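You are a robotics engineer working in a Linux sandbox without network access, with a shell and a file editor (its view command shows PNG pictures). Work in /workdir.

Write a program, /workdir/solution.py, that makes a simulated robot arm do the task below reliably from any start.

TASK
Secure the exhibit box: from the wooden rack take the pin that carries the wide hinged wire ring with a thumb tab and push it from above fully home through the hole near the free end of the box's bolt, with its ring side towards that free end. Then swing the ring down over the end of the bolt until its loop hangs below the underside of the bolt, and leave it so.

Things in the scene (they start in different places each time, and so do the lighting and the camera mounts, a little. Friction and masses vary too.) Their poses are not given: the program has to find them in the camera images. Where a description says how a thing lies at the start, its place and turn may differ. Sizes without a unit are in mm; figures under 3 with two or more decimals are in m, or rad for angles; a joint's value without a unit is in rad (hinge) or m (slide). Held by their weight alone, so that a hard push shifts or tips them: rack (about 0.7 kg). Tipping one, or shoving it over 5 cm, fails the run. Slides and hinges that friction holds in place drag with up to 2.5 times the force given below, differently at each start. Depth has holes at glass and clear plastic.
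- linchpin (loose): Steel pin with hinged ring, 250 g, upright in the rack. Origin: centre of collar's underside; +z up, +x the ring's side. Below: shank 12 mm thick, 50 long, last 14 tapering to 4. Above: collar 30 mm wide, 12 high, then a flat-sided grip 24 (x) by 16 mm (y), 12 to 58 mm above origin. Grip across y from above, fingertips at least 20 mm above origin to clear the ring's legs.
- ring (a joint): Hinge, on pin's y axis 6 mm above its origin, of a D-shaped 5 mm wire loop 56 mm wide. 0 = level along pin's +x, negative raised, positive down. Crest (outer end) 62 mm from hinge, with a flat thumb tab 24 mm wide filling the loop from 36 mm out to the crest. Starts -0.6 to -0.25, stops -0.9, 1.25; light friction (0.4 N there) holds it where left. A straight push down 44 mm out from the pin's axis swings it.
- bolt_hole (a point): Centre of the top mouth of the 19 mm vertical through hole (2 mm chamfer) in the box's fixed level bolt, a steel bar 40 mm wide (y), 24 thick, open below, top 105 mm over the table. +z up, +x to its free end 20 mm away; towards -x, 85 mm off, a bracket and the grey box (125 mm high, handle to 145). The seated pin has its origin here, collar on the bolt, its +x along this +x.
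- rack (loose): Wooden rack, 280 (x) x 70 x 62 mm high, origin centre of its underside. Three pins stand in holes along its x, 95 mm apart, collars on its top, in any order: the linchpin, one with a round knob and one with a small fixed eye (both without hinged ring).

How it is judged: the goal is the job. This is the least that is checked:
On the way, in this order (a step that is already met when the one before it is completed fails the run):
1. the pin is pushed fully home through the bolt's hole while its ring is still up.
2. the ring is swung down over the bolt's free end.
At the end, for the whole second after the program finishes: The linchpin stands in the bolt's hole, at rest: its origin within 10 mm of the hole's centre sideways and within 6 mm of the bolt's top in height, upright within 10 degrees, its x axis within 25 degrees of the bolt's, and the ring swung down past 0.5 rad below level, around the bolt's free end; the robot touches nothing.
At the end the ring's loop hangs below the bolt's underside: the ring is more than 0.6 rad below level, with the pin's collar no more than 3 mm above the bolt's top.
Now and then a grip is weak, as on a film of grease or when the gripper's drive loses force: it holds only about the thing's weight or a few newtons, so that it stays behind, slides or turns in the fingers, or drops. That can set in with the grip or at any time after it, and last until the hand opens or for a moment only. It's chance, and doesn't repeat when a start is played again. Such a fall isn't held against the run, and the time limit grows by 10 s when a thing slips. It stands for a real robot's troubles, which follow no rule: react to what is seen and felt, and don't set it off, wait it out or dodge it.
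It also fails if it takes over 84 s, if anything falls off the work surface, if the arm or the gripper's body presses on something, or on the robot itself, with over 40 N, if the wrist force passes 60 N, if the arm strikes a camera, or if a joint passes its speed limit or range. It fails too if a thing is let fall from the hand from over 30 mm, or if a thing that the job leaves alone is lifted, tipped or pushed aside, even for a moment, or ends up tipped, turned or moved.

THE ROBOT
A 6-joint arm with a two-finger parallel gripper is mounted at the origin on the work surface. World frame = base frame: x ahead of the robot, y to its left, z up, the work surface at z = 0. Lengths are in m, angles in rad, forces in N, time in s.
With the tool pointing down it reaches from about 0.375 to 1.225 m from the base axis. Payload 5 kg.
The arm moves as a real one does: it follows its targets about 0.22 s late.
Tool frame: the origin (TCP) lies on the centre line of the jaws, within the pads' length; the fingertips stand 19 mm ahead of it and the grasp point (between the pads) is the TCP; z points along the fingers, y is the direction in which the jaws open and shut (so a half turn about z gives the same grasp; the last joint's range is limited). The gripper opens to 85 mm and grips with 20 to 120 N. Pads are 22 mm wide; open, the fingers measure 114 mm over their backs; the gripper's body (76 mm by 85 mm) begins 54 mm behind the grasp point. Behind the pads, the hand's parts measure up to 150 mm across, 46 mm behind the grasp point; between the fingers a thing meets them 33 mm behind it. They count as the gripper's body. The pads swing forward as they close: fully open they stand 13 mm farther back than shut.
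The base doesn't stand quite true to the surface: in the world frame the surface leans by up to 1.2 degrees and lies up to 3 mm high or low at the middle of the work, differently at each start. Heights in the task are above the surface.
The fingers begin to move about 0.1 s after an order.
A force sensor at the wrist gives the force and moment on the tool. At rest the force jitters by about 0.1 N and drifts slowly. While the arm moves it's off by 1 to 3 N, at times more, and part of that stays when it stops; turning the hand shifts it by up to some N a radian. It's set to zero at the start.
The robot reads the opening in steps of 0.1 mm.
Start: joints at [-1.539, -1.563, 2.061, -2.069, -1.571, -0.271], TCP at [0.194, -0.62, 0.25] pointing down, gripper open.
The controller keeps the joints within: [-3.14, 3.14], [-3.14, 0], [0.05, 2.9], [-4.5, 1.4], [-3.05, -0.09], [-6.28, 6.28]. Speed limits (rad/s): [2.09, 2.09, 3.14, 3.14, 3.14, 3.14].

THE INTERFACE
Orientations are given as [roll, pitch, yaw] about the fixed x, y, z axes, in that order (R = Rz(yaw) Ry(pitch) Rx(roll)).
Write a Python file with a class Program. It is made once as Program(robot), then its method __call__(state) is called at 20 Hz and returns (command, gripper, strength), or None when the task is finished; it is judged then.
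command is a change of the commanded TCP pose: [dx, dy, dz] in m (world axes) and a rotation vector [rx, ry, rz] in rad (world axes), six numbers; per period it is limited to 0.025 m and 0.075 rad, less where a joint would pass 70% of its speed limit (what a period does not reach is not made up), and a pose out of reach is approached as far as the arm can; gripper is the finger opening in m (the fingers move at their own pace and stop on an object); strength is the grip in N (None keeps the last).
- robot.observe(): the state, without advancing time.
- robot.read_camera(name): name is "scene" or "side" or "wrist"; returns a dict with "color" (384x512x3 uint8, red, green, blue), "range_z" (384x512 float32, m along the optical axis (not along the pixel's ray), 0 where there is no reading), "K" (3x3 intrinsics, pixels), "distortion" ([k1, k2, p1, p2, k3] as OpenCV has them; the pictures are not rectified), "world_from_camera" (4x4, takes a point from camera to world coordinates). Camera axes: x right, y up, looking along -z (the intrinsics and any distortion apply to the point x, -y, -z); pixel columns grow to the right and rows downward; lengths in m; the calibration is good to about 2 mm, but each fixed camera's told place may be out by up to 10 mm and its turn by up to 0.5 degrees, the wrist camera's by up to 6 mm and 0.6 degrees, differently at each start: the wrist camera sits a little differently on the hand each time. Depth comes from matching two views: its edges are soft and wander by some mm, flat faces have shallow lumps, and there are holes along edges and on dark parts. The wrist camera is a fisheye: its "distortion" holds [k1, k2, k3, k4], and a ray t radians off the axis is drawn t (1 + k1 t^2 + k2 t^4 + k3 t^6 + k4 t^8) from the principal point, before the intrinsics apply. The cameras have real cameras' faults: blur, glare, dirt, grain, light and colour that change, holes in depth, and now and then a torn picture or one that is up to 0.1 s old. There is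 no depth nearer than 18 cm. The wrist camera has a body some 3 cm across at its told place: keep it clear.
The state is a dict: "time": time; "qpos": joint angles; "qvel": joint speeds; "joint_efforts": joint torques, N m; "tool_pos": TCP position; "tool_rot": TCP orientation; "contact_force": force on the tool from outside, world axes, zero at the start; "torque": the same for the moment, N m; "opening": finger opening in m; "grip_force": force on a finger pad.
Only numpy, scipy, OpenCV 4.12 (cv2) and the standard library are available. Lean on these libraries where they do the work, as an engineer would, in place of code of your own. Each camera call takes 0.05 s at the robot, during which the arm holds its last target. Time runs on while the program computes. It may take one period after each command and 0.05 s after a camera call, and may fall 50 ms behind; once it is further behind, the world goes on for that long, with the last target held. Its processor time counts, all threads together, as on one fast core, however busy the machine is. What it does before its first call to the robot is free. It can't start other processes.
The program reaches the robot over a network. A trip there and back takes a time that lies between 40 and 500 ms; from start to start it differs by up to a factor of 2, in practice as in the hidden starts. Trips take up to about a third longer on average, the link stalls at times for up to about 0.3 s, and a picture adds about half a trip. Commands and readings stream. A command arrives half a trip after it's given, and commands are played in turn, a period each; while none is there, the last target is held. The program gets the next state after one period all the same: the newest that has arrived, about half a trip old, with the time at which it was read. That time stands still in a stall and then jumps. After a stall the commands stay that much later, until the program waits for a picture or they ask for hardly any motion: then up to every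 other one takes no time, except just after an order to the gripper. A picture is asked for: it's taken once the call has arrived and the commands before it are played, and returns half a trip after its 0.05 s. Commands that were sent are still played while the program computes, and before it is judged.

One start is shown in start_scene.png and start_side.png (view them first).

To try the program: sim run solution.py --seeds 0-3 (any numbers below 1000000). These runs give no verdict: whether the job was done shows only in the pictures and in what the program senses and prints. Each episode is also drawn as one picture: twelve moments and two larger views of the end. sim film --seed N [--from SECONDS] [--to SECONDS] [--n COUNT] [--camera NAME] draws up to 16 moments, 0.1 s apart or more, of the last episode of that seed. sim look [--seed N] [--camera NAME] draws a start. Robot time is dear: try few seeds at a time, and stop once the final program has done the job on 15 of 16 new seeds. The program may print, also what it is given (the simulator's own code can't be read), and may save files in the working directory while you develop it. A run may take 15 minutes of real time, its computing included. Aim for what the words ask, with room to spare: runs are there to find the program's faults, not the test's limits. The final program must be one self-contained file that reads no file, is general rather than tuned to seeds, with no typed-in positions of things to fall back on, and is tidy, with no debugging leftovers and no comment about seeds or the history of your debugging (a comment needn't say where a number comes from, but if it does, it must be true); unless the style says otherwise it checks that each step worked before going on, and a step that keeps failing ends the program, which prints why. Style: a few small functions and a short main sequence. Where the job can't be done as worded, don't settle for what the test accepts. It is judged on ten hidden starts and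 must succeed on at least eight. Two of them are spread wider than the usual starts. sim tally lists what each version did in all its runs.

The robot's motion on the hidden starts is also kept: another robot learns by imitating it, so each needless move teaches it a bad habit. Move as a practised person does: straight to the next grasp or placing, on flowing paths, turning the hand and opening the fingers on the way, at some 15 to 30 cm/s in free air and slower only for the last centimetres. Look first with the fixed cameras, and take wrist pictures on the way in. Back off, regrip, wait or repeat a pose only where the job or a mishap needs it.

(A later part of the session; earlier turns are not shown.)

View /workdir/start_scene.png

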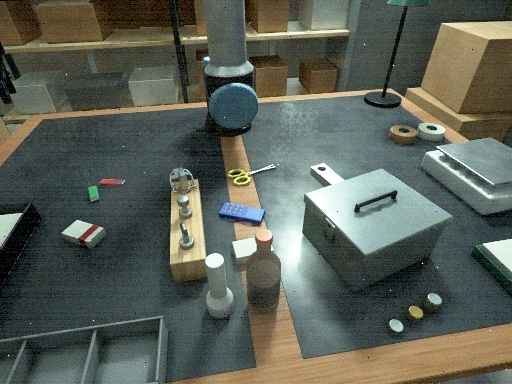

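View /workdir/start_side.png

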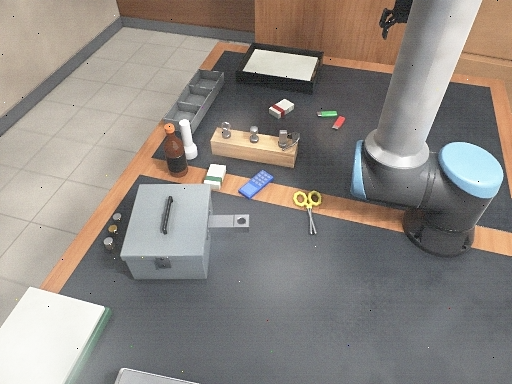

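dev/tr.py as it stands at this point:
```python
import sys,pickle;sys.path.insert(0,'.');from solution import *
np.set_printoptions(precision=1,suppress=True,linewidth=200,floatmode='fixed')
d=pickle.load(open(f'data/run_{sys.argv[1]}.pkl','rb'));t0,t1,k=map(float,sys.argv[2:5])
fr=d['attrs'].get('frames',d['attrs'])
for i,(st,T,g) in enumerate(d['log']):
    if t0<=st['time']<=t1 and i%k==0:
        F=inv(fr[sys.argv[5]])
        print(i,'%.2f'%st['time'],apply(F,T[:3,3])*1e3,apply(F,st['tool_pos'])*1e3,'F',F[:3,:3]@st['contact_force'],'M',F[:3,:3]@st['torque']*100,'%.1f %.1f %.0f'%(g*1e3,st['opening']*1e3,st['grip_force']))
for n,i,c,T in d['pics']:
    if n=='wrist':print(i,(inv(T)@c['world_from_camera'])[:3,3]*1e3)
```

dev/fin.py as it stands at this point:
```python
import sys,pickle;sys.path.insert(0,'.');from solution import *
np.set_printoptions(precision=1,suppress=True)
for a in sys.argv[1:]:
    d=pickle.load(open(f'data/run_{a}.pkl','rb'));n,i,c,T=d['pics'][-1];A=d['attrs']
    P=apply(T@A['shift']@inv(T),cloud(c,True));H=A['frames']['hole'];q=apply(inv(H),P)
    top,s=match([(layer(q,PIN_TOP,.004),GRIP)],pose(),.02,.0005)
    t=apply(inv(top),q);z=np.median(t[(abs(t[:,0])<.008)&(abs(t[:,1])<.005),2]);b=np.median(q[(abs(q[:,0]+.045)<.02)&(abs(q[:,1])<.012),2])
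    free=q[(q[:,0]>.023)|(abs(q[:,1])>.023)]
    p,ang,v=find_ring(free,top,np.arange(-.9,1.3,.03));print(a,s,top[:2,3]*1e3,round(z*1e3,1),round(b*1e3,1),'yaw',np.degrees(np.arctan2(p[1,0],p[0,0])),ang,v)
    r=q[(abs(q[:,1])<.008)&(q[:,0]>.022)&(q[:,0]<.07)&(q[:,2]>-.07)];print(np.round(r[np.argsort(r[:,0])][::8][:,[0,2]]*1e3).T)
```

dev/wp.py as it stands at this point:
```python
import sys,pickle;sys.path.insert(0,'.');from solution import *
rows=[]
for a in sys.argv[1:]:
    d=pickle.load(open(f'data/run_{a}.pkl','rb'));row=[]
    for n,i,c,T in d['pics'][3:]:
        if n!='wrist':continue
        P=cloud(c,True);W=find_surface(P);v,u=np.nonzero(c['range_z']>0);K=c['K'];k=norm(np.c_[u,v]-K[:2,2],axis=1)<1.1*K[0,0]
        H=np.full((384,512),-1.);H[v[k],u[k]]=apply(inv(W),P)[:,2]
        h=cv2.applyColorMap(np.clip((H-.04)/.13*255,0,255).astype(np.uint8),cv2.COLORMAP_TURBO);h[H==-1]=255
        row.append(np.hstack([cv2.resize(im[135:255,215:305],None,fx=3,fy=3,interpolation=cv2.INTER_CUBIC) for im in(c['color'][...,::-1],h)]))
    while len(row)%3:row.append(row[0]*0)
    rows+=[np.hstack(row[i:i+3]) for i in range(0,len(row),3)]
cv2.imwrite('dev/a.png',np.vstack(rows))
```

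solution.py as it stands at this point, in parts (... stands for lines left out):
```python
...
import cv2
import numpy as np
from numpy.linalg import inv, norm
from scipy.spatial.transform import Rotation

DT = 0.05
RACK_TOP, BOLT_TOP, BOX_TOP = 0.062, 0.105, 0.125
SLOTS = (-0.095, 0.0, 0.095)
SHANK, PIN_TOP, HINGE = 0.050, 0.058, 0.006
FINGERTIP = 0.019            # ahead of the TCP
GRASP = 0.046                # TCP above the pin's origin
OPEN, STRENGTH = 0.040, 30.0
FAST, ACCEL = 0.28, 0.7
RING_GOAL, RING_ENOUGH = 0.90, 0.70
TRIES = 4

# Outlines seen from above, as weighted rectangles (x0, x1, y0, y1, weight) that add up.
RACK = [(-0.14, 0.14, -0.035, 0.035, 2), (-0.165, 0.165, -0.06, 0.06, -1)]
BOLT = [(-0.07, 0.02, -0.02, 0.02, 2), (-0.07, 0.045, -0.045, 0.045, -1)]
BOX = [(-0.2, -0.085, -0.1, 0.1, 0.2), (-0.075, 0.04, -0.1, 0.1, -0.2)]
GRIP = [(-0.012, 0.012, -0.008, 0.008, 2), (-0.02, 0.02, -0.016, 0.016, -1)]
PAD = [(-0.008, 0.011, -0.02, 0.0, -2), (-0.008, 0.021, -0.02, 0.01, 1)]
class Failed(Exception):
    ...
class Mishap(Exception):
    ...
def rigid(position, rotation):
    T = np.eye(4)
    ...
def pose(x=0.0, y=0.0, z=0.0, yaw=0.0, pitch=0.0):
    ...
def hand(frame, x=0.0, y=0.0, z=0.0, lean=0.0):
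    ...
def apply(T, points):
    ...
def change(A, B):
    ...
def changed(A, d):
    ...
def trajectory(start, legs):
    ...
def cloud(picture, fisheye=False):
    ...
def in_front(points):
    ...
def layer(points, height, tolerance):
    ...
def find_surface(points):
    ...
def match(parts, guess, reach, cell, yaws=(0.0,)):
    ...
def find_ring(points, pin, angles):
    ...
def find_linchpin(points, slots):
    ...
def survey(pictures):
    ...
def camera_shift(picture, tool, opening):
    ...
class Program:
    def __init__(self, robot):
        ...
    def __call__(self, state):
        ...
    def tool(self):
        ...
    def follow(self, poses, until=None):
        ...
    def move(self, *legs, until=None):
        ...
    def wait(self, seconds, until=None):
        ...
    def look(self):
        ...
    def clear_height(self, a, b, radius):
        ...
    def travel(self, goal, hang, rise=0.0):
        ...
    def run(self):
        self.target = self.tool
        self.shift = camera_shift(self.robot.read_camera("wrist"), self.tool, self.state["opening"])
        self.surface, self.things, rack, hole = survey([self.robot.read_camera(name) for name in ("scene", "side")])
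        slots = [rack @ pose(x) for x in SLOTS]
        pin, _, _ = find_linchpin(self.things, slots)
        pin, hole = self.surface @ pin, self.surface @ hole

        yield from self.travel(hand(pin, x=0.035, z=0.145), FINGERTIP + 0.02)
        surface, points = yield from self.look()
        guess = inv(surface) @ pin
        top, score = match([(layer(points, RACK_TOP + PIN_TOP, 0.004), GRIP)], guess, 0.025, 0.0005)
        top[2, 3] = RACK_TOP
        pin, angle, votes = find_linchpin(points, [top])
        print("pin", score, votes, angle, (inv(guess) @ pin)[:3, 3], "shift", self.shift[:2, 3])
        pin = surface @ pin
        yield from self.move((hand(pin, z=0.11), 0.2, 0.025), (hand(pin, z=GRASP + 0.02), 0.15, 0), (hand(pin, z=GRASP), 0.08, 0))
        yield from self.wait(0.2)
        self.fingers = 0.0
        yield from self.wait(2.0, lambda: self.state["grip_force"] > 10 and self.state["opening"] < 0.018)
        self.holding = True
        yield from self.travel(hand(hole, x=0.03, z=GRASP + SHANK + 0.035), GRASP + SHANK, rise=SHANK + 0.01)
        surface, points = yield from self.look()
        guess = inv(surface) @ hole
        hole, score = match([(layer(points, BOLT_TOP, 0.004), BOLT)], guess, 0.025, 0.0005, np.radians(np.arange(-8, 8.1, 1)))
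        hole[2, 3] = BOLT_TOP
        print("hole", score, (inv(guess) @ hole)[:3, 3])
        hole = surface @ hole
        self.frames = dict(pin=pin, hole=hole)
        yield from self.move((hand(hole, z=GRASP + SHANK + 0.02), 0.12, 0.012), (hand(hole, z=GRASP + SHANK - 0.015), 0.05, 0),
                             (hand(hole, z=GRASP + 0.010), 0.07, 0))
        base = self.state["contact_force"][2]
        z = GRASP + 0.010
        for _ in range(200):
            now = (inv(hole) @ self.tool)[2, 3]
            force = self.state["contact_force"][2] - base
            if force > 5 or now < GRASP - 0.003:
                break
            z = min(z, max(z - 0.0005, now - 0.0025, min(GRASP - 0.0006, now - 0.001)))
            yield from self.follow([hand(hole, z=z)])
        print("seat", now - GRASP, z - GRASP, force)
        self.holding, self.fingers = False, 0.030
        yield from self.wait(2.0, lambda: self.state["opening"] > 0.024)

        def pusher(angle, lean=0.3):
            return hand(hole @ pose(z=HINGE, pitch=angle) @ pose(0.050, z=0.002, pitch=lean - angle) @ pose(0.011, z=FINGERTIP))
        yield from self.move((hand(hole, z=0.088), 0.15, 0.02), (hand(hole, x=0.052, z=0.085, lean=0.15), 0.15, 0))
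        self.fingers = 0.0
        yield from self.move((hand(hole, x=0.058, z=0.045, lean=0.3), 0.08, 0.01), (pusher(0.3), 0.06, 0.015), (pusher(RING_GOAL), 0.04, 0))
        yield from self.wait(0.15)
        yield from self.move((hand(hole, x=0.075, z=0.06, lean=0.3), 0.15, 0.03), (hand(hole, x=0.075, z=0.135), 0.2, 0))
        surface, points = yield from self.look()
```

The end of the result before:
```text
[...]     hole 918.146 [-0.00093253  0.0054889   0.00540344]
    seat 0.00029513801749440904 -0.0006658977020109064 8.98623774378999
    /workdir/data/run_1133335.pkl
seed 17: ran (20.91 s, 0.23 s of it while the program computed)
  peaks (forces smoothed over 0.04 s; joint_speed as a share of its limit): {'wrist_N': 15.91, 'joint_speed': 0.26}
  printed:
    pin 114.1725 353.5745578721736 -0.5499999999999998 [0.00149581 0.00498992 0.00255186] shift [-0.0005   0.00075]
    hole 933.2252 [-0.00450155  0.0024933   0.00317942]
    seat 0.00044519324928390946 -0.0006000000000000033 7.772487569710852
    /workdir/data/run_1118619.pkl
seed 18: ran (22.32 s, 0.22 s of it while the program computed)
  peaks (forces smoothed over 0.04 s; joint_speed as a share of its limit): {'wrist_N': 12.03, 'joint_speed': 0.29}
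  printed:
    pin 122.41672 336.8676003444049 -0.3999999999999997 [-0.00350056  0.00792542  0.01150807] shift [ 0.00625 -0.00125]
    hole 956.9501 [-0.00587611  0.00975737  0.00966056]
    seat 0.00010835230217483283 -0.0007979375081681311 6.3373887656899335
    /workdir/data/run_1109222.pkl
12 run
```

```bash
cd /workdir; python3 dev/tr.py 1104840 7 16 3 hole | cut -c1-150; python3 - <<'E'
import pickle,numpy as np
np.set_printoptions(precision=1,suppress=True)
d=pickle.load(open('data/run_1095857.pkl','rb'))
for st,T,g in d['log'][-45:]:print('%.2f'%st['time'],st['tool_pos']*1e3,T[:3,3]*1e3,st['contact_force'],st['opening'],round(st['grip_force'],1))
E
python3 dev/fin.py 1092408 1144052 1118399 1117030 1103871 1135674 1118694 1104840 1133335 1118619 1109222 | grep yaw;  python3 dev/tr.py 1118399 7 10 2 pin; ls pics | tail -20
```

```bash
cd /workdir; sim film --seed 11 --from 7.5 --to 11 --n 12 --camera wrist
```

```text
105 7.01 [110.6 485.3   4.4] [110.6 485.3   4.9] F [2.6 0.0 0.5] M [3.3 7.6 3.3] 0.0 40.0 0
108 7.16 [110.6 485.3   4.4] [110.6 485.3   4.5] F [2.4 0.4 0.2] M [3.6 5.2 2.0] 0.0 32.9 0
111 7.31 [110.6 485.3   5.3] [110.6 485.3   4.4] F [ 2.6 -0.0  1.2] M [4.4 1.5 2.6] 0.0 15.4 32
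114 7.46 [110.6 485.3  18.4] [110.5 485.4   4.5] F [2.6 0.4 0.6] M [10.7  4.4  3.2] 0.0 15.4 32
117 7.60 [110.6 485.3  47.2] [110.5 485.3   4.5] F [2.3 0.0 1.3] M [-0.6  6.8  1.5] 0.0 15.4 33
120 7.74 [110.1 482.3  88.1] [110.5 485.3   4.5] F [2.5 0.5 0.8] M [7.7 9.2 2.3] 0.0 15.4 33
123 7.91 [106.2 456.0 118.5] [110.8 485.0   7.3] F [ 2.0  0.7 -2.6] M [2.1 7.1 2.4] 0.0 15.4 32
126 8.07 [100.1 415.2 123.4] [110.7 485.1  23.6] F [ 3.2 -1.1 -2.8] M [ 1.4 -0.9  2.2] 0.0 15.4 30
129 8.22 [ 93.9 373.9 123.4] [110.3 485.1  53.2] F [ 2.5  0.7 -2.2] M [11.0  5.5  3.0] 0.0 15.4 30
132 8.37 [ 87.6 332.5 123.4] [108.7 477.6  87.5] F [ 4.1  1.5 -1.4] M [30.2  3.3  3.1] 0.0 15.4 29
135 8.53 [ 81.4 291.2 123.4] [104.2 449.3 113.5] F [ 3.8  2.2 -0.8] M [15.9  5.2  3.8] 0.0 15.4 29
138 8.67 [ 75.2 249.8 123.4] [ 98.8 413.4 121.0] F [ 3.0 -1.0 -2.4] M [6.2 6.8 3.0] 0.0 15.4 29
141 8.78 [ 69.0 208.5 123.4] [ 94.1 381.9 122.7] F [ 2.9  1.3 -2.8] M [3.6 8.0 4.3] 0.0 15.4 29
144 8.96 [ 62.8 167.1 123.4] [ 86.9 334.0 123.3] F [ 3.1 -0.6 -1.6] M [3.4 5.9 3.7] 0.0 15.4 29
147 9.12 [ 56.6 125.8 123.4] [ 80.0 288.1 123.3] F [ 2.6  0.2 -2.7] M [3.1 9.0 1.8] 0.0 15.4 29
150 9.18 [ 50.4  84.4 123.4] [ 77.9 274.4 123.3] F [ 2.1  0.3 -1.2] M [2.9 6.0 4.0] 0.0 15.4 29
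153 9.42 [ 44.3  43.7 123.4] [ 67.9 207.9 123.3] F [ 2.7 -1.4 -3.5] M [3.2 8.3 2.7] 0.0 15.4 29
156 9.56 [ 39.9  14.3 123.4] [ 63.0 173.1 123.3] F [ 3.4 -1.1 -2.0] M [-32.5  13.7   2.6] 0.0 15.4 29
159 9.68 [ 37.9   1.3 123.4] [ 61.1 158.0 123.2] F [ 3.7  1.0 -3.0] M [23.4  3.8  3.6] 0.0 15.4 29
162 9.87 [ 37.6  -1.0 123.4] [ 55.1 120.0 123.3] F [ 1.5 -0.6 -1.1] M [9.8 7.3 3.3] 0.0 15.4 29
165 10.00 [ 37.6  -1.0 123.4] [ 49.7  85.7 123.4] F [ 0.3 -0.9 -2.4] M [3.7 9.1 2.2] 0.0 15.4 29
168 10.72 [ 29.9  -0.8 121.9] [ 37.7  -0.6 123.2] F [ 2.6  0.4 -2.1] M [0.7 6.1 2.9] 0.0 15.4 29
171 10.88 [ 12.6  -0.3 118.5] [ 37.7  -1.0 123.3] F [ 2.8  0.3 -2.0] M [3.4 8.6 4.0] 0.0 15.4 29
174 10.94 [  0.4  -0.0 107.9] [ 37.7  -1.0 123.2] F [ 2.9  0.4 -2.0] M [1.4 6.2 4.4] 0.0 15.4 29
177 11.18 [ 0.0 -0.0 99.2] [ 31.0  -0.9 122.0] F [ 3.4 -0.3 -1.3] M [1.4 0.6 3.6] 0.0 15.4 29
180 11.33 [ 0.0 -0.0 91.7] [ 21.4  -0.6 120.1] F [ 3.4  0.1 -1.3] M [ 2.4 -1.2  3.4] 0.0 15.4 29
183 11.47 [ 0.0 -0.0 84.2] [ 11.6  -0.3 117.0] F [ 2.2  0.6 -1.3] M [ 2.7 11.0  4.0] 0.0 15.4 29
186 11.59 [ 0.0 -0.0 75.3] [  4.2  -0.1 109.8] F [ 1.9  0.1 -1.1] M [ 1.5 16.0  3.5] 0.0 15.4 29
189 11.78 [ 0.0 -0.0 64.8] [ 0.8 -0.0 99.2] F [ 2.5  0.3 -1.8] M [1.2 8.6 3.7] 0.0 15.4 29
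192 11.93 [ 0.0  0.0 56.2] [ 0.3 -0.0 91.5] F [ 3.7  0.5 -2.5] M [ 2.4 -2.4  3.3] 0.0 15.4 29
195 12.06 [ 0.0 -0.0 56.0] [ 0.1 -0.0 84.7] F [ 3.2  0.1 -1.4] M [ 2.6 -3.3  4.2] 0.0 15.4 29
198 12.22 [ 0.0 -0.0 56.0] [ 0.1 -0.0 74.5] F [ 3.3  1.0 -1.4] M [ 1.3 -3.1  4.6] 0.0 15.4 29
201 12.37 [ 0.0 -0.0 56.0] [ 0.1  0.0 65.0] F [ 2.8  0.5 -2.1] M [1.8 0.9 5.2] 0.0 15.4 29
204 12.48 [ 0.0 -0.0 56.0] [ 0.2 -0.0 59.3] F [ 2.3  0.4 -2.9] M [2.0 6.2 3.2] 0.0 15.4 29
207 12.66 [ 0.0 -0.0 54.5] [ 0.2 -0.0 56.4] F [ 2.5  0.2 -1.9] M [1.2 7.8 3.1] 0.0 15.4 29
210 12.83 [ 0.0 -0.0 53.4] [ 0.1 -0.0 55.9] F [ 2.8  0.5 -2.1] M [0.5 8.8 2.5] 0.0 15.4 29
213 12.97 [-0.0 -0.0 53.3] [ 0.1 -0.0 55.8] F [ 2.7  0.8 -2.0] M [0.6 8.5 2.9] 0.0 15.4 29
216 13.13 [ 0.0 -0.0 52.4] [ 0.1 -0.0 54.8] F [ 2.8  0.4 -1.4] M [1.6 9.2 3.6] 0.0 15.4 29
219 13.28 [ 0.0 -0.0 51.3] [ 0.2 -0.0 53.8] F [ 2.8  0.5 -2.1] M [1.0 8.2 4.8] 0.0 15.4 29
222 13.43 [-0.0 -0.0 50.8] [ 0.1 -0.0 53.3] F [ 2.8  0.4 -2.0] M [1.7 9.0 3.3] 0.0 15.4 29
225 13.57 [ 0.0 -0.0 50.1] [ 0.1 -0.0 52.6] F [ 3.0  0.3 -2.1] M [2.2 8.2 2.4] 0.0 15.4 29
228 13.72 [ 0.0 -0.0 49.2] [ 0.1 -0.0 51.6] F [ 2.6  0.3 -2.1] M [2.0 9.7 3.5] 0.0 15.4 29
231 13.88 [ 0.0 -0.0 48.4] [ 0.2 -0.0 50.9] F [ 2.7  0.1 -2.0] M [3.3 7.6 3.4] 0.0 15.4 29
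234 14.03 [ 0.0 -0.0 47.8] [ 0.1 -0.0 50.3] F [ 2.9  0.4 -2.1] M [2.4 9.0 3.1] 0.0 15.4 29
237 14.18 [ 0.0 -0.0 47.3] [-0.2 -0.0 49.8] F [2.1 0.4 2.7] M [-3.3 29.3  3.8] 0.0 15.4 30
240 14.28 [-0.0 -0.0 46.8] [-0.3  0.0 49.3] F [1.5 0.2 3.5] M [-4.8 36.7  3.7] 0.0 15.4 31
243 14.48 [ 0.0 -0.0 46.4] [-0.4  0.0 48.4] F [ 1.8 -0.1  3.7] M [-6.6 37.0  2.5] 30.0 15.4 32
246 14.63 [ 0.0 -0.0 46.4] [-0.4 -0.0 47.9] F [1.5 0.1 3.6] M [-5.2 36.3  3.4] 30.0 15.4 32
249 14.78 [ 0.0 -0.0 46.4] [-0.4 -0.0 47.3] F [ 1.7 -0.0  3.7] M [-7.1 33.3  4.2] 30.0 15.4 33
252 14.91 [-0.0 -0.0 49.9] [-0.0 -0.0 46.6] F [2.8 0.3 0.1] M [2.1 5.1 3.8] 30.0 29.7 0
255 15.08 [ 0.0  0.0 67.8] [ 0.0 -0.0 46.4] F [2.6 0.5 0.3] M [2.7 6.8 4.2] 30.0 30.0 0
258 15.22 [ 7.8 -0.0 86.0] [-0.0  0.0 46.4] F [2.7 0.3 0.2] M [2.1 7.5 2.8] 30.0 30.0 0
261 15.37 [24.7 -0.0 86.6] [ 0.1  0.0 48.4] F [ 2.5  0.2 -0.0] M [3.5 5.4 3.7] 30.0 30.0 0
264 15.52 [41.7 -0.0 85.6] [ 0.1  0.0 59.7] F [ 2.6 -0.3 -0.3] M [ 3.7 10.4  3.5] 30.0 30.0 0
267 15.66 [51.4 -0.0 85.0] [ 3.5  0.1 75.9] F [ 3.1 -0.6 -0.0] M [ 1.7 18.0  3.0] 30.0 30.0 0
270 15.78 [52.3  0.0 82.7] [13.4  0.1 83.6] F [ 2.9 -1.1  1.0] M [2.9 2.8 2.9] 0.0 30.0 0
273 15.97 [53.5 -0.0 74.8] [33.4  0.0 85.7] F [3.3 1.8 0.9] M [  2.7 -18.4   4.5] 0.0 30.0 0
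0 [  66.8   -4.8 -123.4]
73 [  66.8   -4.8 -126.6]
166 [  66.0    2.0 -123.2]
346 [  66.3   -4.8 -122.4]
6.89 [ 587.3 -185.2  203. ] [ 615.9 -180.9  126.9] [2.1 1.  1.5] 0.04004 0.0
6.93 [ 589.3 -184.9  200.7] [ 616.  -180.9  122.7] [2.7 0.4 1.4] 0.04004 0.0
6.98 [ 592.4 -184.4  197. ] [ 616.  -181.   118.7] [2.8 0.5 1. ] 0.04004 0.0
7.04 [ 597.1 -183.8  191.3] [ 616.  -181.   114.7] [2.1 1.4 0.5] 0.04004 0.0
7.09 [ 601.4 -183.2  185.2] [ 616.  -181.   110.7] [1.4 0.9 1.4] 0.04004 0.0
7.14 [ 605.4 -182.6  177.9] [ 616.  -181.   107.2] [2.5 1.5 1.5] 0.04004 0.0
7.19 [ 608.8 -182.1  169.9] [ 616.  -181.   105.4] [1.2 0.9 0.5] 0.04004 0.0
7.24 [ 611.4 -181.7  161.6] [ 616.1 -181.   105.1] [3.1 1.7 0.1] 0.04004 0.0
7.29 [ 613.1 -181.4  153.4] [ 616.1 -181.   105.1] [ 2.4  0.7 -0. ] 0.04004 0.0
7.35 [ 614.3 -181.2  144.4] [ 616.1 -181.   105.1] [ 1.7  1.5 -2.2] 0.04004 0.0
7.40 [ 614.9 -181.1  137.6] [ 616.1 -181.   105.1] [ 1.5  1.8 -1.4] 0.04004 0.0
7.44 [ 615.3 -181.1  132.6] [ 616.1 -181.   105.1] [ 1.1  1.2 -0.3] 0.04004 0.0
7.48 [ 615.5 -181.   128.1] [ 616.1 -181.   105.1] [ 1.2  1.3 -0.9] 0.04004 0.0
7.52 [ 615.7 -181.   124.8] [ 616.1 -181.   105.1] [ 0.7  1.6 -0.4] 0.04004 0.0
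7.59 [ 615.8 -181.   118.3] [ 616.1 -181.   105.1] [ 1.6  1.3 -0.6] 0.04004 0.0
7.64 [ 615.9 -181.   114.5] [ 616.1 -181.   105.1] [2.1 1.4 0.1] 0.04004 0.0
7.69 [ 615.9 -181.   111.4] [ 616.1 -181.   105.1] [1.8 1.9 0.6] 0.04004 0.0
7.72 [ 615.9 -181.   109.8] [ 616.1 -181.   105.1] [ 2.   0.8 -0.6] 0.04004 0.0
7.78 [ 615.9 -181.   108. ] [ 616.1 -181.   105.1] [2.1 0.7 0.5] 0.04004 0.0
7.83 [ 615.9 -181.   106.7] [ 616.1 -181.   105.1] [2.3 1.3 0.3] 0.04004 0.0
7.88 [ 615.9 -181.   106.1] [ 616.1 -181.   105.1] [2.  1.2 0. ] 0.04004 0.0
7.95 [ 616.  -181.   105.6] [ 616.1 -181.   105.1] [ 1.9  1.4 -0. ] 0.037544 0.0
7.99 [ 616.  -181.   105.4] [ 616.1 -181.   105.1] [2.1 1.3 0.1] 0.031616 0.0
8.04 [ 616.  -181.   105.3] [ 616.1 -181.   105.1] [2.1 1.3 0. ] 0.024232 0.0
8.08 [ 616.  -181.   105.2] [ 616.1 -181.   105.1] [2.  1.2 0.1] 0.017991999999999998 0.0
8.13 [ 616.1 -181.1  105.3] [ 616. -181.  106.] [2.  1.5 2.5] 0.0156 32.3
8.17 [ 616.1 -181.1  105.3] [ 616.  -181.   108.6] [1.5 1.7 2.9] 0.0156 32.3
8.23 [ 616.1 -181.1  105.2] [ 616. -181.  113.] [0.9 1.8 3.5] 0.0156 32.4
8.28 [ 616.1 -181.1  105.2] [ 616.  -180.9  119.1] [2.4 1.8 1.9] 0.0156 32.0
8.34 [ 616.1 -181.1  105.2] [ 615.9 -180.9  127. ] [1.6 1.5 2.6] 0.0156 32.2
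8.39 [ 616.1 -181.1  105.2] [ 615.9 -180.8  136.6] [2.2 0.9 1.6] 0.015808 15.8
8.44 [ 616.1 -181.1  105.2] [ 615.8 -180.8  148. ] [2.2 1.1 1.5] 0.015808 13.9
8.49 [ 616.1 -181.1  105.2] [ 615.8 -180.7  161.1] [2.3 1.2 1.6] 0.015808 13.6
8.53 [ 616.1 -181.1  105.2] [ 615.5 -180.2  175.1] [2.1 1.3 1.4] 0.015808 13.6
8.54 [ 616.1 -181.1  105.2] [ 614.7 -178.2  188.9] [2.1 1.1 1.4] 0.015808 13.6
8.59 [ 616.1 -181.1  105.2] [ 613.  -174.1  202.1] [ 2.3  0.8 -0.5] 0.015808 13.4
8.69 [ 615.9 -181.   106.3] [ 610.3 -167.3  213.9] [ 2.3  1.1 -1.3] 0.015808 12.8
8.72 [ 615.9 -180.9  107.4] [ 606.5 -157.8  223.3] [ 1.7  1.1 -1.9] 0.015808 12.4
8.80 [ 615.8 -180.9  111.9] [ 602.  -146.4  229.7] [ 2.1  0.  -0.9] 0.015808 10.5
8.85 [ 615.8 -180.9  116.8] [ 597.  -133.9  233.3] [ 1.9  0.4 -0.5] 0.015808 8.9
8.88 [ 615.8 -180.8  120.9] [ 591.9 -121.2  234.7] [ 2.7 -0.3 -1.1] 0.015808 8.0
8.93 [ 615.8 -180.8  128.4] [ 586.8 -108.3  234.7] [ 2.   0.7 -0.4] 0.0156 12.4
8.98 [ 615.8 -180.8  137.5] [581.7 -95.4 234.6] [ 1.8  1.1 -3. ] 0.01508 12.8
9.02 [ 615.9 -180.7  144.5] [576.6 -82.5 234.5] [ 1.4 -0.9 -1.2] 0.010088 0.0
9.05 [ 615.9 -180.6  152.1] [576.6 -82.5 234.5] [0.4 0.4 0.3] 0.00468 0.0
1092408 141.81847 [-2.  -0.5] 56.4 -1.4 yaw 0.0 0.8100000000000015 174.34244657015415
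1144052 142.48903 [-1.  1.] 57.2 -0.8 yaw 3.0000000000000004 0.8400000000000015 170.30913958458075
1118399 140.2961 [-0.5 -0.5] 57.3 -0.4 yaw 0.0 0.8700000000000015 156.96880961316936
1117030 141.83333 [ 1.5 -1.5] 57.4 -0.6 yaw 0.0 0.9300000000000016 142.82935566632284
1103871 135.77261 [0.5 0. ] 57.3 -0.9 yaw 3.0000000000000004 0.8400000000000015 170.3587237425875
1135674 134.53168 [-1.   0.5] 56.7 -0.6 yaw 3.0000000000000004 0.8400000000000015 179.6405572424022
1118694 136.08476 [-0.5  0. ] 57.4 -0.6 yaw 3.0000000000000004 0.8700000000000015 168.07283376663372
1104840 139.304 [-2.   1.5] 57.0 -1.1 yaw 0.0 0.7800000000000015 190.8127081772997
1133335 137.87082 [-1.   0.5] 57.3 -1.0 yaw 3.0000000000000004 0.8400000000000015 162.36021718434603
1118619 142.33482 [-2.5  1.5] 57.2 -0.7 yaw 0.0 0.8100000000000015 170.1869755437868
1109222 130.14166 [-1.   0.5] 57.2 -0.7 yaw 0.0 0.8400000000000015 158.50774808496163
98 7.00 [ 0.0  0.0 52.7] [ 20.0  -2.7 122.1] F [ 2.8 -1.7  1.0] M [-0.4  2.4 -0.7] 40.0 40.0 0
100 7.11 [ 0.0  0.0 46.6] [  9.7  -1.3 111.0] F [-0.2 -1.6 -1.0] M [ 1.8 11.5  0.2] 40.0 40.0 0
102 7.21 [ 0.0  0.0 46.0] [ 3.9 -0.5 96.5] F [-0.6 -1.2  0.5] M [ 0.4  9.7 -1.8] 40.0 40.0 0
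104 7.29 [ 0.0  0.0 46.0] [ 1.7 -0.2 84.3] F [-0.1 -0.5 -0.9] M [-0.0  6.4 -1.3] 40.0 40.0 0
106 7.40 [ 0.0  0.0 46.0] [ 0.6 -0.0 71.3] F [ 0.8 -1.3  0.1] M [ 0.3  2.6 -0.9] 0.0 40.0 0
108 7.49 [ 0.0  0.0 46.0] [ 0.2  0.0 62.7] F [ 1.7 -0.8 -0.6] M [-0.3  5.4 -1.9] 0.0 40.0 0
110 7.59 [ 0.0  0.0 46.0] [ 0.1  0.0 54.7] F [ 2.1 -1.5 -0.9] M [ 0.1  3.1 -1.1] 0.0 40.0 0
112 7.71 [ 0.0  0.0 46.0] [ 0.1  0.0 49.0] F [ 1.2 -2.3 -0.2] M [-0.2  2.6 -2.0] 0.0 40.0 0
114 7.80 [ 0.0  0.0 46.0] [ 0.1  0.0 47.2] F [ 1.1 -2.1 -0.6] M [-0.1  5.8 -1.1] 0.0 40.0 0
116 7.88 [ 0.0  0.0 46.0] [ 0.0  0.0 46.5] F [ 1.3 -1.6 -0.5] M [-0.7  4.5 -1.8] 0.0 35.3 0
118 7.99 [ 0.0  0.0 46.0] [-0.0  0.0 46.2] F [ 1.2 -1.8 -0.3] M [ 0.7  4.5 -0.9] 0.0 19.2 0
120 8.07 [ 0.0  0.0 49.5] [-0.1  0.0 46.2] F [ 1.8 -2.2  2.4] M [ -5.8 -15.8  -1.6] 0.0 15.5 32
122 8.19 [ 0.0  0.0 60.0] [-0.1  0.0 46.2] F [ 2.4 -2.1  3.5] M [ -7.5 -32.6  -1.4] 0.0 15.5 32
124 8.28 [ 0.0  0.0 77.5] [-0.1  0.0 46.2] F [ 2.4 -2.2  3.6] M [ -6.2 -36.6  -2.3] 0.0 15.5 32
126 8.40 [  0.0   0.0 102.0] [-0.1  0.0 46.2] F [ 2.4 -2.4  3.5] M [ -7.6 -39.5   0.3] 0.0 15.5 32
128 8.50 [  2.1  -2.2 129.7] [-0.1  0.0 46.2] F [ 2.0 -2.2  2.0] M [ -6.5 -19.4  -1.6] 0.0 15.5 32
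130 8.59 [ 12.2 -13.0 152.8] [ 0.2  0.0 46.9] F [ 2.0 -1.7 -2.8] M [-1.4  6.2 -1.2] 0.0 15.5 32
132 8.69 [ 29.6 -31.5 163.2] [ 0.3 -0.0 50.9] F [ 1.6 -2.4 -3.6] M [ 1.1  7.1 -2.1] 0.0 15.5 32
134 8.78 [ 48.4 -51.7 164.2] [ 0.3 -0.0 58.8] F [ 1.7 -2.3 -3.2] M [ 1.5  6.4 -2.5] 0.0 15.5 32
136 8.91 [ 67.3 -71.8 164.2] [ 0.1  0.0 78.5] F [-0.6 -3.0 -3.4] M [ 0.9  4.9 -0.3] 0.0 15.5 32
138 9.00 [ 86.3 -92.0 164.2] [ 0.2 -0.5 98.9] F [ 0.8 -1.5 -3.1] M [ 9.6 13.7 -0.5] 0.0 15.5 32
140 9.09 [ 105.2 -112.2  164.1] [  2.9  -3.7 121.4] F [ 1.7  1.2 -3.2] M [19.8 23.8 -2.0] 0.0 15.5 32
142 9.21 [ 124.1 -132.4  164.1] [ 13.7 -15.6 145.4] F [ 0.4 -1.5 -0.1] M [15.9 20.0 -1.4] 0.0 15.5 32
144 9.30 [ 143.0 -152.5  164.1] [ 27.2 -30.2 156.1] F [ 0.8 -1.3 -2.0] M [ 9.7 13.0 -2.2] 0.0 15.5 32
146 9.40 [ 161.9 -172.7  164.1] [ 44.6 -48.7 161.2] F [ 2.0 -2.3 -2.6] M [ 4.2  8.7 -1.0] 0.0 15.5 32
148 9.47 [ 180.8 -192.9  164.1] [ 56.8 -61.7 162.7] F [ 0.6  0.2 -4.1] M [ 3.0  7.7 -0.6] 0.0 15.5 32
150 9.60 [ 199.7 -213.0  164.0] [ 81.7 -88.3 163.8] F [ 3.7 -1.9 -2.7] M [-0.8  6.9 -1.4] 0.0 15.5 32
152 9.68 [ 218.6 -233.2  164.0] [  97.4 -105.0  164.0] F [ 1.3 -1.6 -4.0] M [ 0.1  6.6 -0.8] 0.0 15.5 32
154 9.79 [ 237.3 -253.1  164.0] [ 117.8 -126.8  164.1] F [ 1.0 -1.1 -1.2] M [-1.1  6.0 -2.2] 0.0 15.5 32
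156 9.90 [ 252.3 -269.2  164.0] [ 138.3 -148.7  164.1] F [-0.0 -1.8 -1.0] M [-1.0  6.2 -1.5] 0.0 15.5 32
158 10.00 [ 262.7 -280.2  164.0] [ 157.1 -168.8  164.1] F [ 2.2 -2.5 -2.6] M [-0.3  6.3 -1.6] 0.0 15.5 32
0 [  66.8   -4.8 -123.4]
81 [  66.8   -4.7 -128.1]
167 [  69.1   -0.9 -123.2]
365 [  66.1   -4.8 -122.2]
film_21_3.png
film_21_4.png
film_21_5.png
film_21_6.png
film_33_10.png
film_33_11.png
film_33_12.png
film_33_13.png
film_33_14.png
film_33_15.png
film_33_16.png
film_33_17.png
film_33_18.png
film_33_7.png
film_33_8.png
film_33_9.png
look_1.png
look_2.png
look_3.png
look_4.png
```

```text
picture: /workdir/pics/part_0_11.png
```

View /workdir/pics/part_0_11.png

```bash
cd /workdir; python3 dev/wp.py 1104840 1118399 1092408; python3 dev/tr.py 1118399 10 21 2 hole | awk '{print}' | cut -c1-130 | tail -75 | head -60
```

View /workdir/dev/a.png

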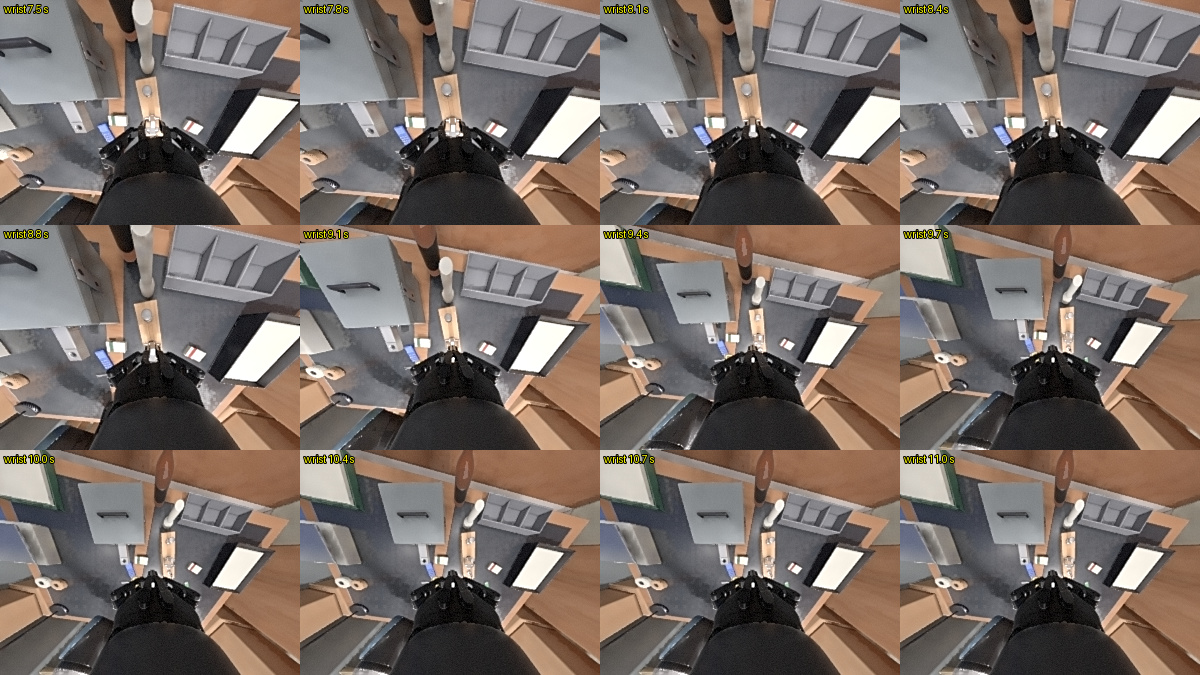

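```text
224 13.83 [ 0.0  0.0 51.0] [ 0.2  0.1 53.5] F [ 1.0 -2.4 -2.3] M [ 1.9  5.4 -1.6] 0.0 15.5 32
226 13.94 [-0.0 -0.0 50.8] [ 0.2  0.1 53.3] F [ 1.1 -2.3 -2.4] M [-0.0  5.7 -2.9] 0.0 15.5 32
228 14.03 [ 0.0  0.0 50.5] [ 0.1  0.1 53.0] F [ 1.0 -2.4 -2.1] M [ 2.2  5.9 -2.8] 0.0 15.5 32
230 14.14 [-0.0  0.0 50.0] [ 0.1  0.1 52.5] F [ 1.3 -2.3 -1.9] M [ 1.4  5.6 -1.0] 0.0 15.5 32
232 14.19 [ 0.0  0.0 49.7] [ 0.1  0.1 52.2] F [ 1.4 -2.4 -2.2] M [ 1.5  6.6 -1.8] 0.0 15.5 32
234 14.33 [ 0.0 -0.0 48.9] [ 0.2  0.1 51.4] F [ 0.9 -2.3 -2.1] M [ 0.6  6.4 -2.4] 0.0 15.5 32
236 14.44 [ 0.0 -0.0 48.4] [ 0.2  0.1 50.9] F [ 1.0 -2.2 -2.2] M [1.1 5.1 0.6] 0.0 15.5 32
238 14.52 [ 0.0  0.0 48.2] [ 0.2  0.1 50.7] F [ 1.1 -2.2 -2.7] M [ 2.6  5.4 -3.8] 0.0 15.5 32
240 14.58 [ 0.0  0.0 48.0] [ 0.2  0.1 50.5] F [ 1.0 -2.0 -2.0] M [ 1.7  6.0 -3.0] 0.0 15.5 32
242 14.75 [ 0.0  0.0 47.3] [ 0.1  0.1 49.8] F [ 1.2 -2.1 -2.1] M [ 1.6  5.0 -1.0] 0.0 15.5 32
244 14.83 [-0.0 -0.0 46.8] [ 0.2  0.1 49.3] F [ 1.3 -1.9 -1.9] M [ 1.7  5.8 -1.6] 0.0 15.5 32
246 14.93 [-0.0  0.0 46.4] [ 0.1  0.1 48.9] F [ 1.1 -2.4 -2.1] M [ 0.2  6.7 -1.8] 0.0 15.5 32
248 15.04 [ 0.0 -0.0 45.9] [ 0.2  0.1 48.4] F [ 1.1 -2.4 -2.2] M [ 2.2  6.0 -0.5] 0.0 15.5 32
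250 15.09 [ 0.0  0.0 45.7] [ 0.1  0.1 48.2] F [ 1.1 -2.4 -2.4] M [ 1.9  5.1 -1.2] 0.0 15.5 32
252 15.23 [-0.0 -0.0 45.4] [ 0.2  0.1 47.6] F [ 1.3 -2.2 -2.1] M [ 1.7  4.2 -2.6] 0.0 15.5 32
254 15.33 [-0.0 -0.0 45.4] [ 0.1  0.1 47.2] F [ 1.4 -2.1 -2.3] M [ 0.6  6.5 -2.3] 0.0 15.5 32
256 15.44 [-0.0 -0.0 45.4] [ 0.1  0.1 46.6] F [ 1.2 -2.2 -2.4] M [ 2.1  6.0 -2.8] 0.0 15.5 32
258 15.54 [ 0.0 -0.0 45.4] [ 0.1  0.1 46.3] F [ 2.6 -1.7  3.6] M [ 21.7 -39.9  -2.9] 30.0 15.5 32
260 15.64 [ 0.0 -0.0 45.4] [-0.2 -0.0 46.2] F [ 2.9 -1.5  7.4] M [ 26.1 -63.2  -1.7] 30.0 15.5 33
262 15.74 [ 0.0 -0.0 45.4] [-0.4 -0.1 46.2] F [ 3.7 -1.6 10.8] M [ 31.6 -84.2  -2.1] 30.0 15.5 33
264 15.83 [ 0.0 -0.0 45.4] [-0.5 -0.1 46.2] F [ 4.1 -1.6 12.3] M [ 35.3 -94.6  -1.1] 30.0 15.5 34
266 15.91 [ 0.0 -0.0 45.4] [-0.5 -0.1 46.1] F [ 4.3 -1.5 12.9] M [ 34.5 -95.4  -1.8] 30.0 15.5 34
268 16.01 [ 0.0 -0.0 45.4] [-0.3 -0.1 45.9] F [ 1.6 -2.2 -0.1] M [ 0.4  1.9 -1.7] 30.0 20.2 0
270 16.13 [ 0.0 -0.0 48.9] [ 0.0  0.0 45.4] F [ 1.1 -2.3 -0.2] M [-0.6  3.9 -1.4] 30.0 30.0 0
272 16.19 [-0.0  0.0 59.4] [ 0.0  0.0 45.4] F [ 1.1 -2.3 -0.0] M [ 1.9  3.8 -2.0] 30.0 30.0 0
274 16.33 [ 0.4  0.0 74.3] [ 0.0  0.0 45.4] F [ 1.2 -2.3  0.0] M [ 0.1  3.2 -1.2] 30.0 30.0 0
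276 16.43 [ 7.1  0.0 85.6] [ 0.0  0.0 45.4] F [ 1.3 -2.2 -0.1] M [ 0.9  4.6 -1.4] 30.0 30.0 0
278 16.54 [18.3  0.0 86.9] [-0.0  0.0 45.5] F [ 0.9 -2.1 -0.1] M [ 0.6  5.0 -1.6] 30.0 30.0 0
280 16.63 [29.6  0.0 86.3] [ 0.1  0.1 46.6] F [ 1.4 -2.3 -0.9] M [ 0.9  2.9 -0.5] 30.0 30.0 0
282 16.73 [40.9  0.0 85.6] [ 0.1  0.1 51.0] F [ 1.4 -2.2 -1.0] M [ 2.3  3.0 -2.7] 30.0 30.0 0
284 16.80 [49.1  0.0 85.2] [ 0.2  0.1 57.8] F [ 1.4 -2.2 -0.4] M [ 2.0  5.6 -2.5] 30.0 30.0 0
286 16.90 [52.0 -0.0 85.0] [ 1.2  0.0 69.6] F [ 0.4 -1.9 -0.4] M [ 2.4 16.7 -1.8] 30.0 30.0 0
288 17.04 [52.1  0.0 84.4] [ 9.7 -0.1 81.9] F [ 0.9 -1.1 -0.1] M [-0.5  6.8 -1.1] 0.0 30.0 0
290 17.09 [52.7  0.0 80.1] [14.3 -0.1 83.8] F [ 0.3 -1.6 -0.3] M [ 0.6 -0.5 -1.5] 0.0 30.0 0
292 17.22 [53.5  0.0 74.8] [27.0 -0.1 85.6] F [ 2.0 -2.2  0.7] M [ 1.1 -9.5 -3.3] 0.0 30.0 0
294 17.29 [54.3 -0.0 69.5] [34.7 -0.1 85.6] F [ 0.5 -1.1 -0.6] M [  1.4 -22.4  -1.9] 0.0 30.0 0
296 17.44 [55.1  0.0 64.2] [46.4 -0.0 85.2] F [ 2.4 -1.8  0.7] M [ -0.4 -35.1  -2.1] 0.0 30.0 0
298 17.52 [55.9  0.0 58.9] [49.4 -0.0 85.0] F [ 1.5 -1.5 -0.3] M [ -0.1 -30.7  -2.7] 0.0 25.3 0
300 17.65 [56.7 -0.0 53.6] [51.4 -0.0 82.9] F [ 1.1 -1.9  0.6] M [ -1.8 -27.5  -3.0] 0.0 6.7 0
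302 17.70 [57.6 -0.0 48.0] [52.0 -0.0 81.1] F [ 0.8 -1.6  0.1] M [ -0.8 -30.2  -2.4] 0.0 0.5 0
304 17.79 [58.7 -0.0 40.9] [52.8 -0.0 77.1] F [ 1.3 -2.1  0.3] M [  0.3 -33.9  -2.5] 0.0 0.0 0
306 17.88 [60.0  0.0 33.8] [53.6 -0.0 72.6] F [ 1.2 -2.4  0.0] M [ -0.0 -38.6  -1.1] 0.0 0.0 0
308 18.01 [61.0  0.0 27.9] [54.6 -0.0 66.1] F [ 1.1 -1.4  0.1] M [  0.2 -43.6  -2.3] 0.0 0.0 0
310 18.13 [62.0 -0.0 22.0] [55.6 -0.0 59.5] F [ 2.3 -1.6 -0.1] M [ -0.3 -47.9  -2.6] 0.0 0.0 0
312 18.23 [62.5 -0.0 16.0] [56.4 -0.0 54.6] F [ 1.7 -2.4  1.4] M [ -0.4 -45.4  -2.4] 0.0 0.0 0
314 18.34 [62.1  0.0 10.0] [58.4 -0.1 47.0] F [34.0 -1.6 16.2] M [  -1.6 -831.7   -1.5] 0.0 -0.0 12
316 18.44 [60.7  0.0  4.2] [58.8 -0.0 40.8] F [ 1.7 -1.2  1.3] M [ -0.0 -62.3  -2.9] 0.0 0.0 0
318 18.54 [58.4  0.0 -1.3] [59.7 -0.0 34.5] F [ 2.5 -2.0  0.7] M [  0.0 -65.0  -1.8] 0.0 0.0 0
320 18.63 [55.8  0.0 -5.8] [60.7  0.0 28.9] F [ 1.5 -1.8  0.3] M [  0.4 -48.7  -3.1] 0.0 0.0 0
322 18.75 [53.7  0.0 -9.2] [61.7 -0.0 21.9] F [ 1.1 -2.2  0.9] M [  0.1 -50.2  -2.6] 0.0 0.0 0
324 18.83 [ 51.6   0.0 -12.6] [61.9  0.0 16.9] F [ 1.7 -2.2  1.7] M [ -1.1 -52.7  -2.5] 0.0 0.0 0
326 18.93 [ 49.4   0.0 -15.9] [61.6  0.0 11.5] F [ 1.3 -3.4  1.0] M [  1.0 -50.7  -1.9] 0.0 0.0 0
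328 19.03 [ 48.8   0.0 -17.0] [60.3 -0.0  5.2] F [ 1.5 -2.3  0.9] M [  0.9 -47.9  -2.7] 0.0 0.0 0
330 19.14 [ 48.8   0.0 -17.0] [58.1  0.0 -0.5] F [ 2.1 -1.2  1.3] M [  0.1 -51.9  -2.7] 0.0 0.0 0
332 19.24 [ 49.1   0.0 -16.2] [56.0  0.0 -4.9] F [ 2.1 -1.4  1.0] M [ -1.7 -49.2  -2.4] 0.0 0.0 0
334 19.32 [51.3 -0.0 -9.6] [54.3  0.0 -7.7] F [ 1.2 -2.4  1.6] M [ -0.4 -49.4  -2.2] 0.0 0.0 0
336 19.43 [55.7  0.0  3.3] [ 52.0   0.0 -11.6] F [ 1.6 -2.7  1.2] M [ -3.0 -50.1  -2.6] 0.0 0.0 0
338 19.54 [60.5  0.0 17.5] [ 50.0   0.0 -14.8] F [ 1.1 -1.9  0.5] M [ -0.1 -51.7  -3.2] 0.0 0.0 0
340 19.63 [65.3  0.0 31.7] [ 49.3   0.0 -16.1] F [ 2.0 -2.2  1.0] M [ -1.9 -51.5  -2.6] 0.0 0.0 0
342 19.74 [69.7  0.0 45.9] [ 49.1   0.0 -16.3] F [ 1.7 -2.7  1.2] M [-10.6 -64.5   1.2] 0.0 0.0 0
```

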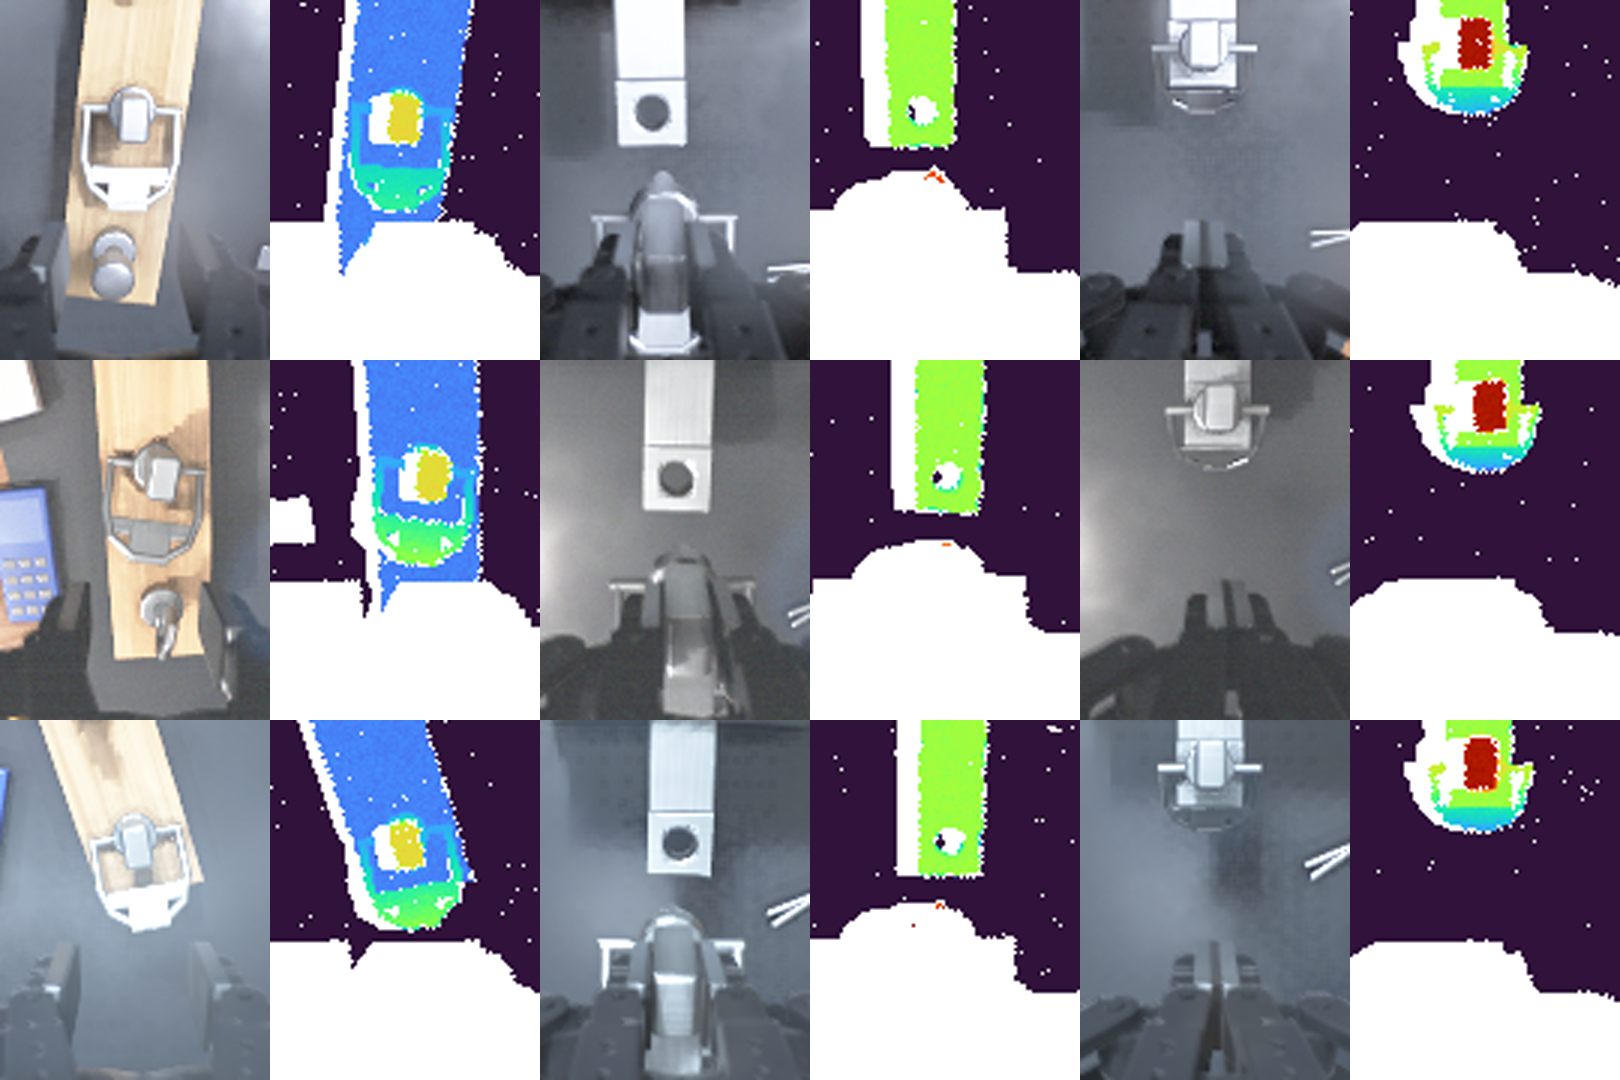

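```bash
cd /workdir; python3 - <<'E'
s=open('solution.py').read()
i=s.index('        yield from self.move((hand(pin, z=0.11)')
s=s[:i]+'''        for dz,lean in [(0,0),(.004,0),(.008,0),(.012,0),(.016,0),(.024,0),(0.004,.1),(0.004,-.1),(.016,.1)]:
            G=hand(pin, z=GRASP+dz, lean=lean)
            yield from self.move((hand(pin, z=0.11,lean=lean), 0.2, 0.025), (G, 0.15, 0))
            yield from self.wait(.3)
            self.fingers=0.
            yield from self.wait(.6)
            yield from self.move((pin@pose(z=.085)@inv(pin)@G,.2,0.01),(hand(pin,z=.175),.2,0))
            yield from self.wait(.1)
            yield from self.look()
            yield from self.move((pin@pose(z=.085)@inv(pin)@G,.2,0.01),(pin@pose(z=.003)@inv(pin)@G,.1,0))
            yield from self.wait(.4)
            self.fingers=.03
            yield from self.wait(.4)
            self.target=self.target
'''
s=s.replace("(hand(pin, z=0.11,lean=lean), 0.2, 0.025), (G","(G").replace("0.040, 20.0","0.040, 30.0")
open('dev/inhand.py','w').write(s+open('dev/log_tail.py').read())
E
sim run dev/inhand.py --seeds 1
```

```text
seed 1: ran (51.67 s, 0.23 s of it while the program computed)
  peaks (forces smoothed over 0.04 s; joint_speed as a share of its limit): {'wrist_N': 4.24, 'joint_speed': 0.23}
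  printed:
    pin 113.91207 333.0891862436096 -0.3999999999999997 [ 0.00249709 -0.0029944   0.00328025] shift [0.004   0.00275]
    /workdir/data/run_1119695.pkl
seed 1 drawn, picture: /workdir/pics/film_34_1.png
1 run
```

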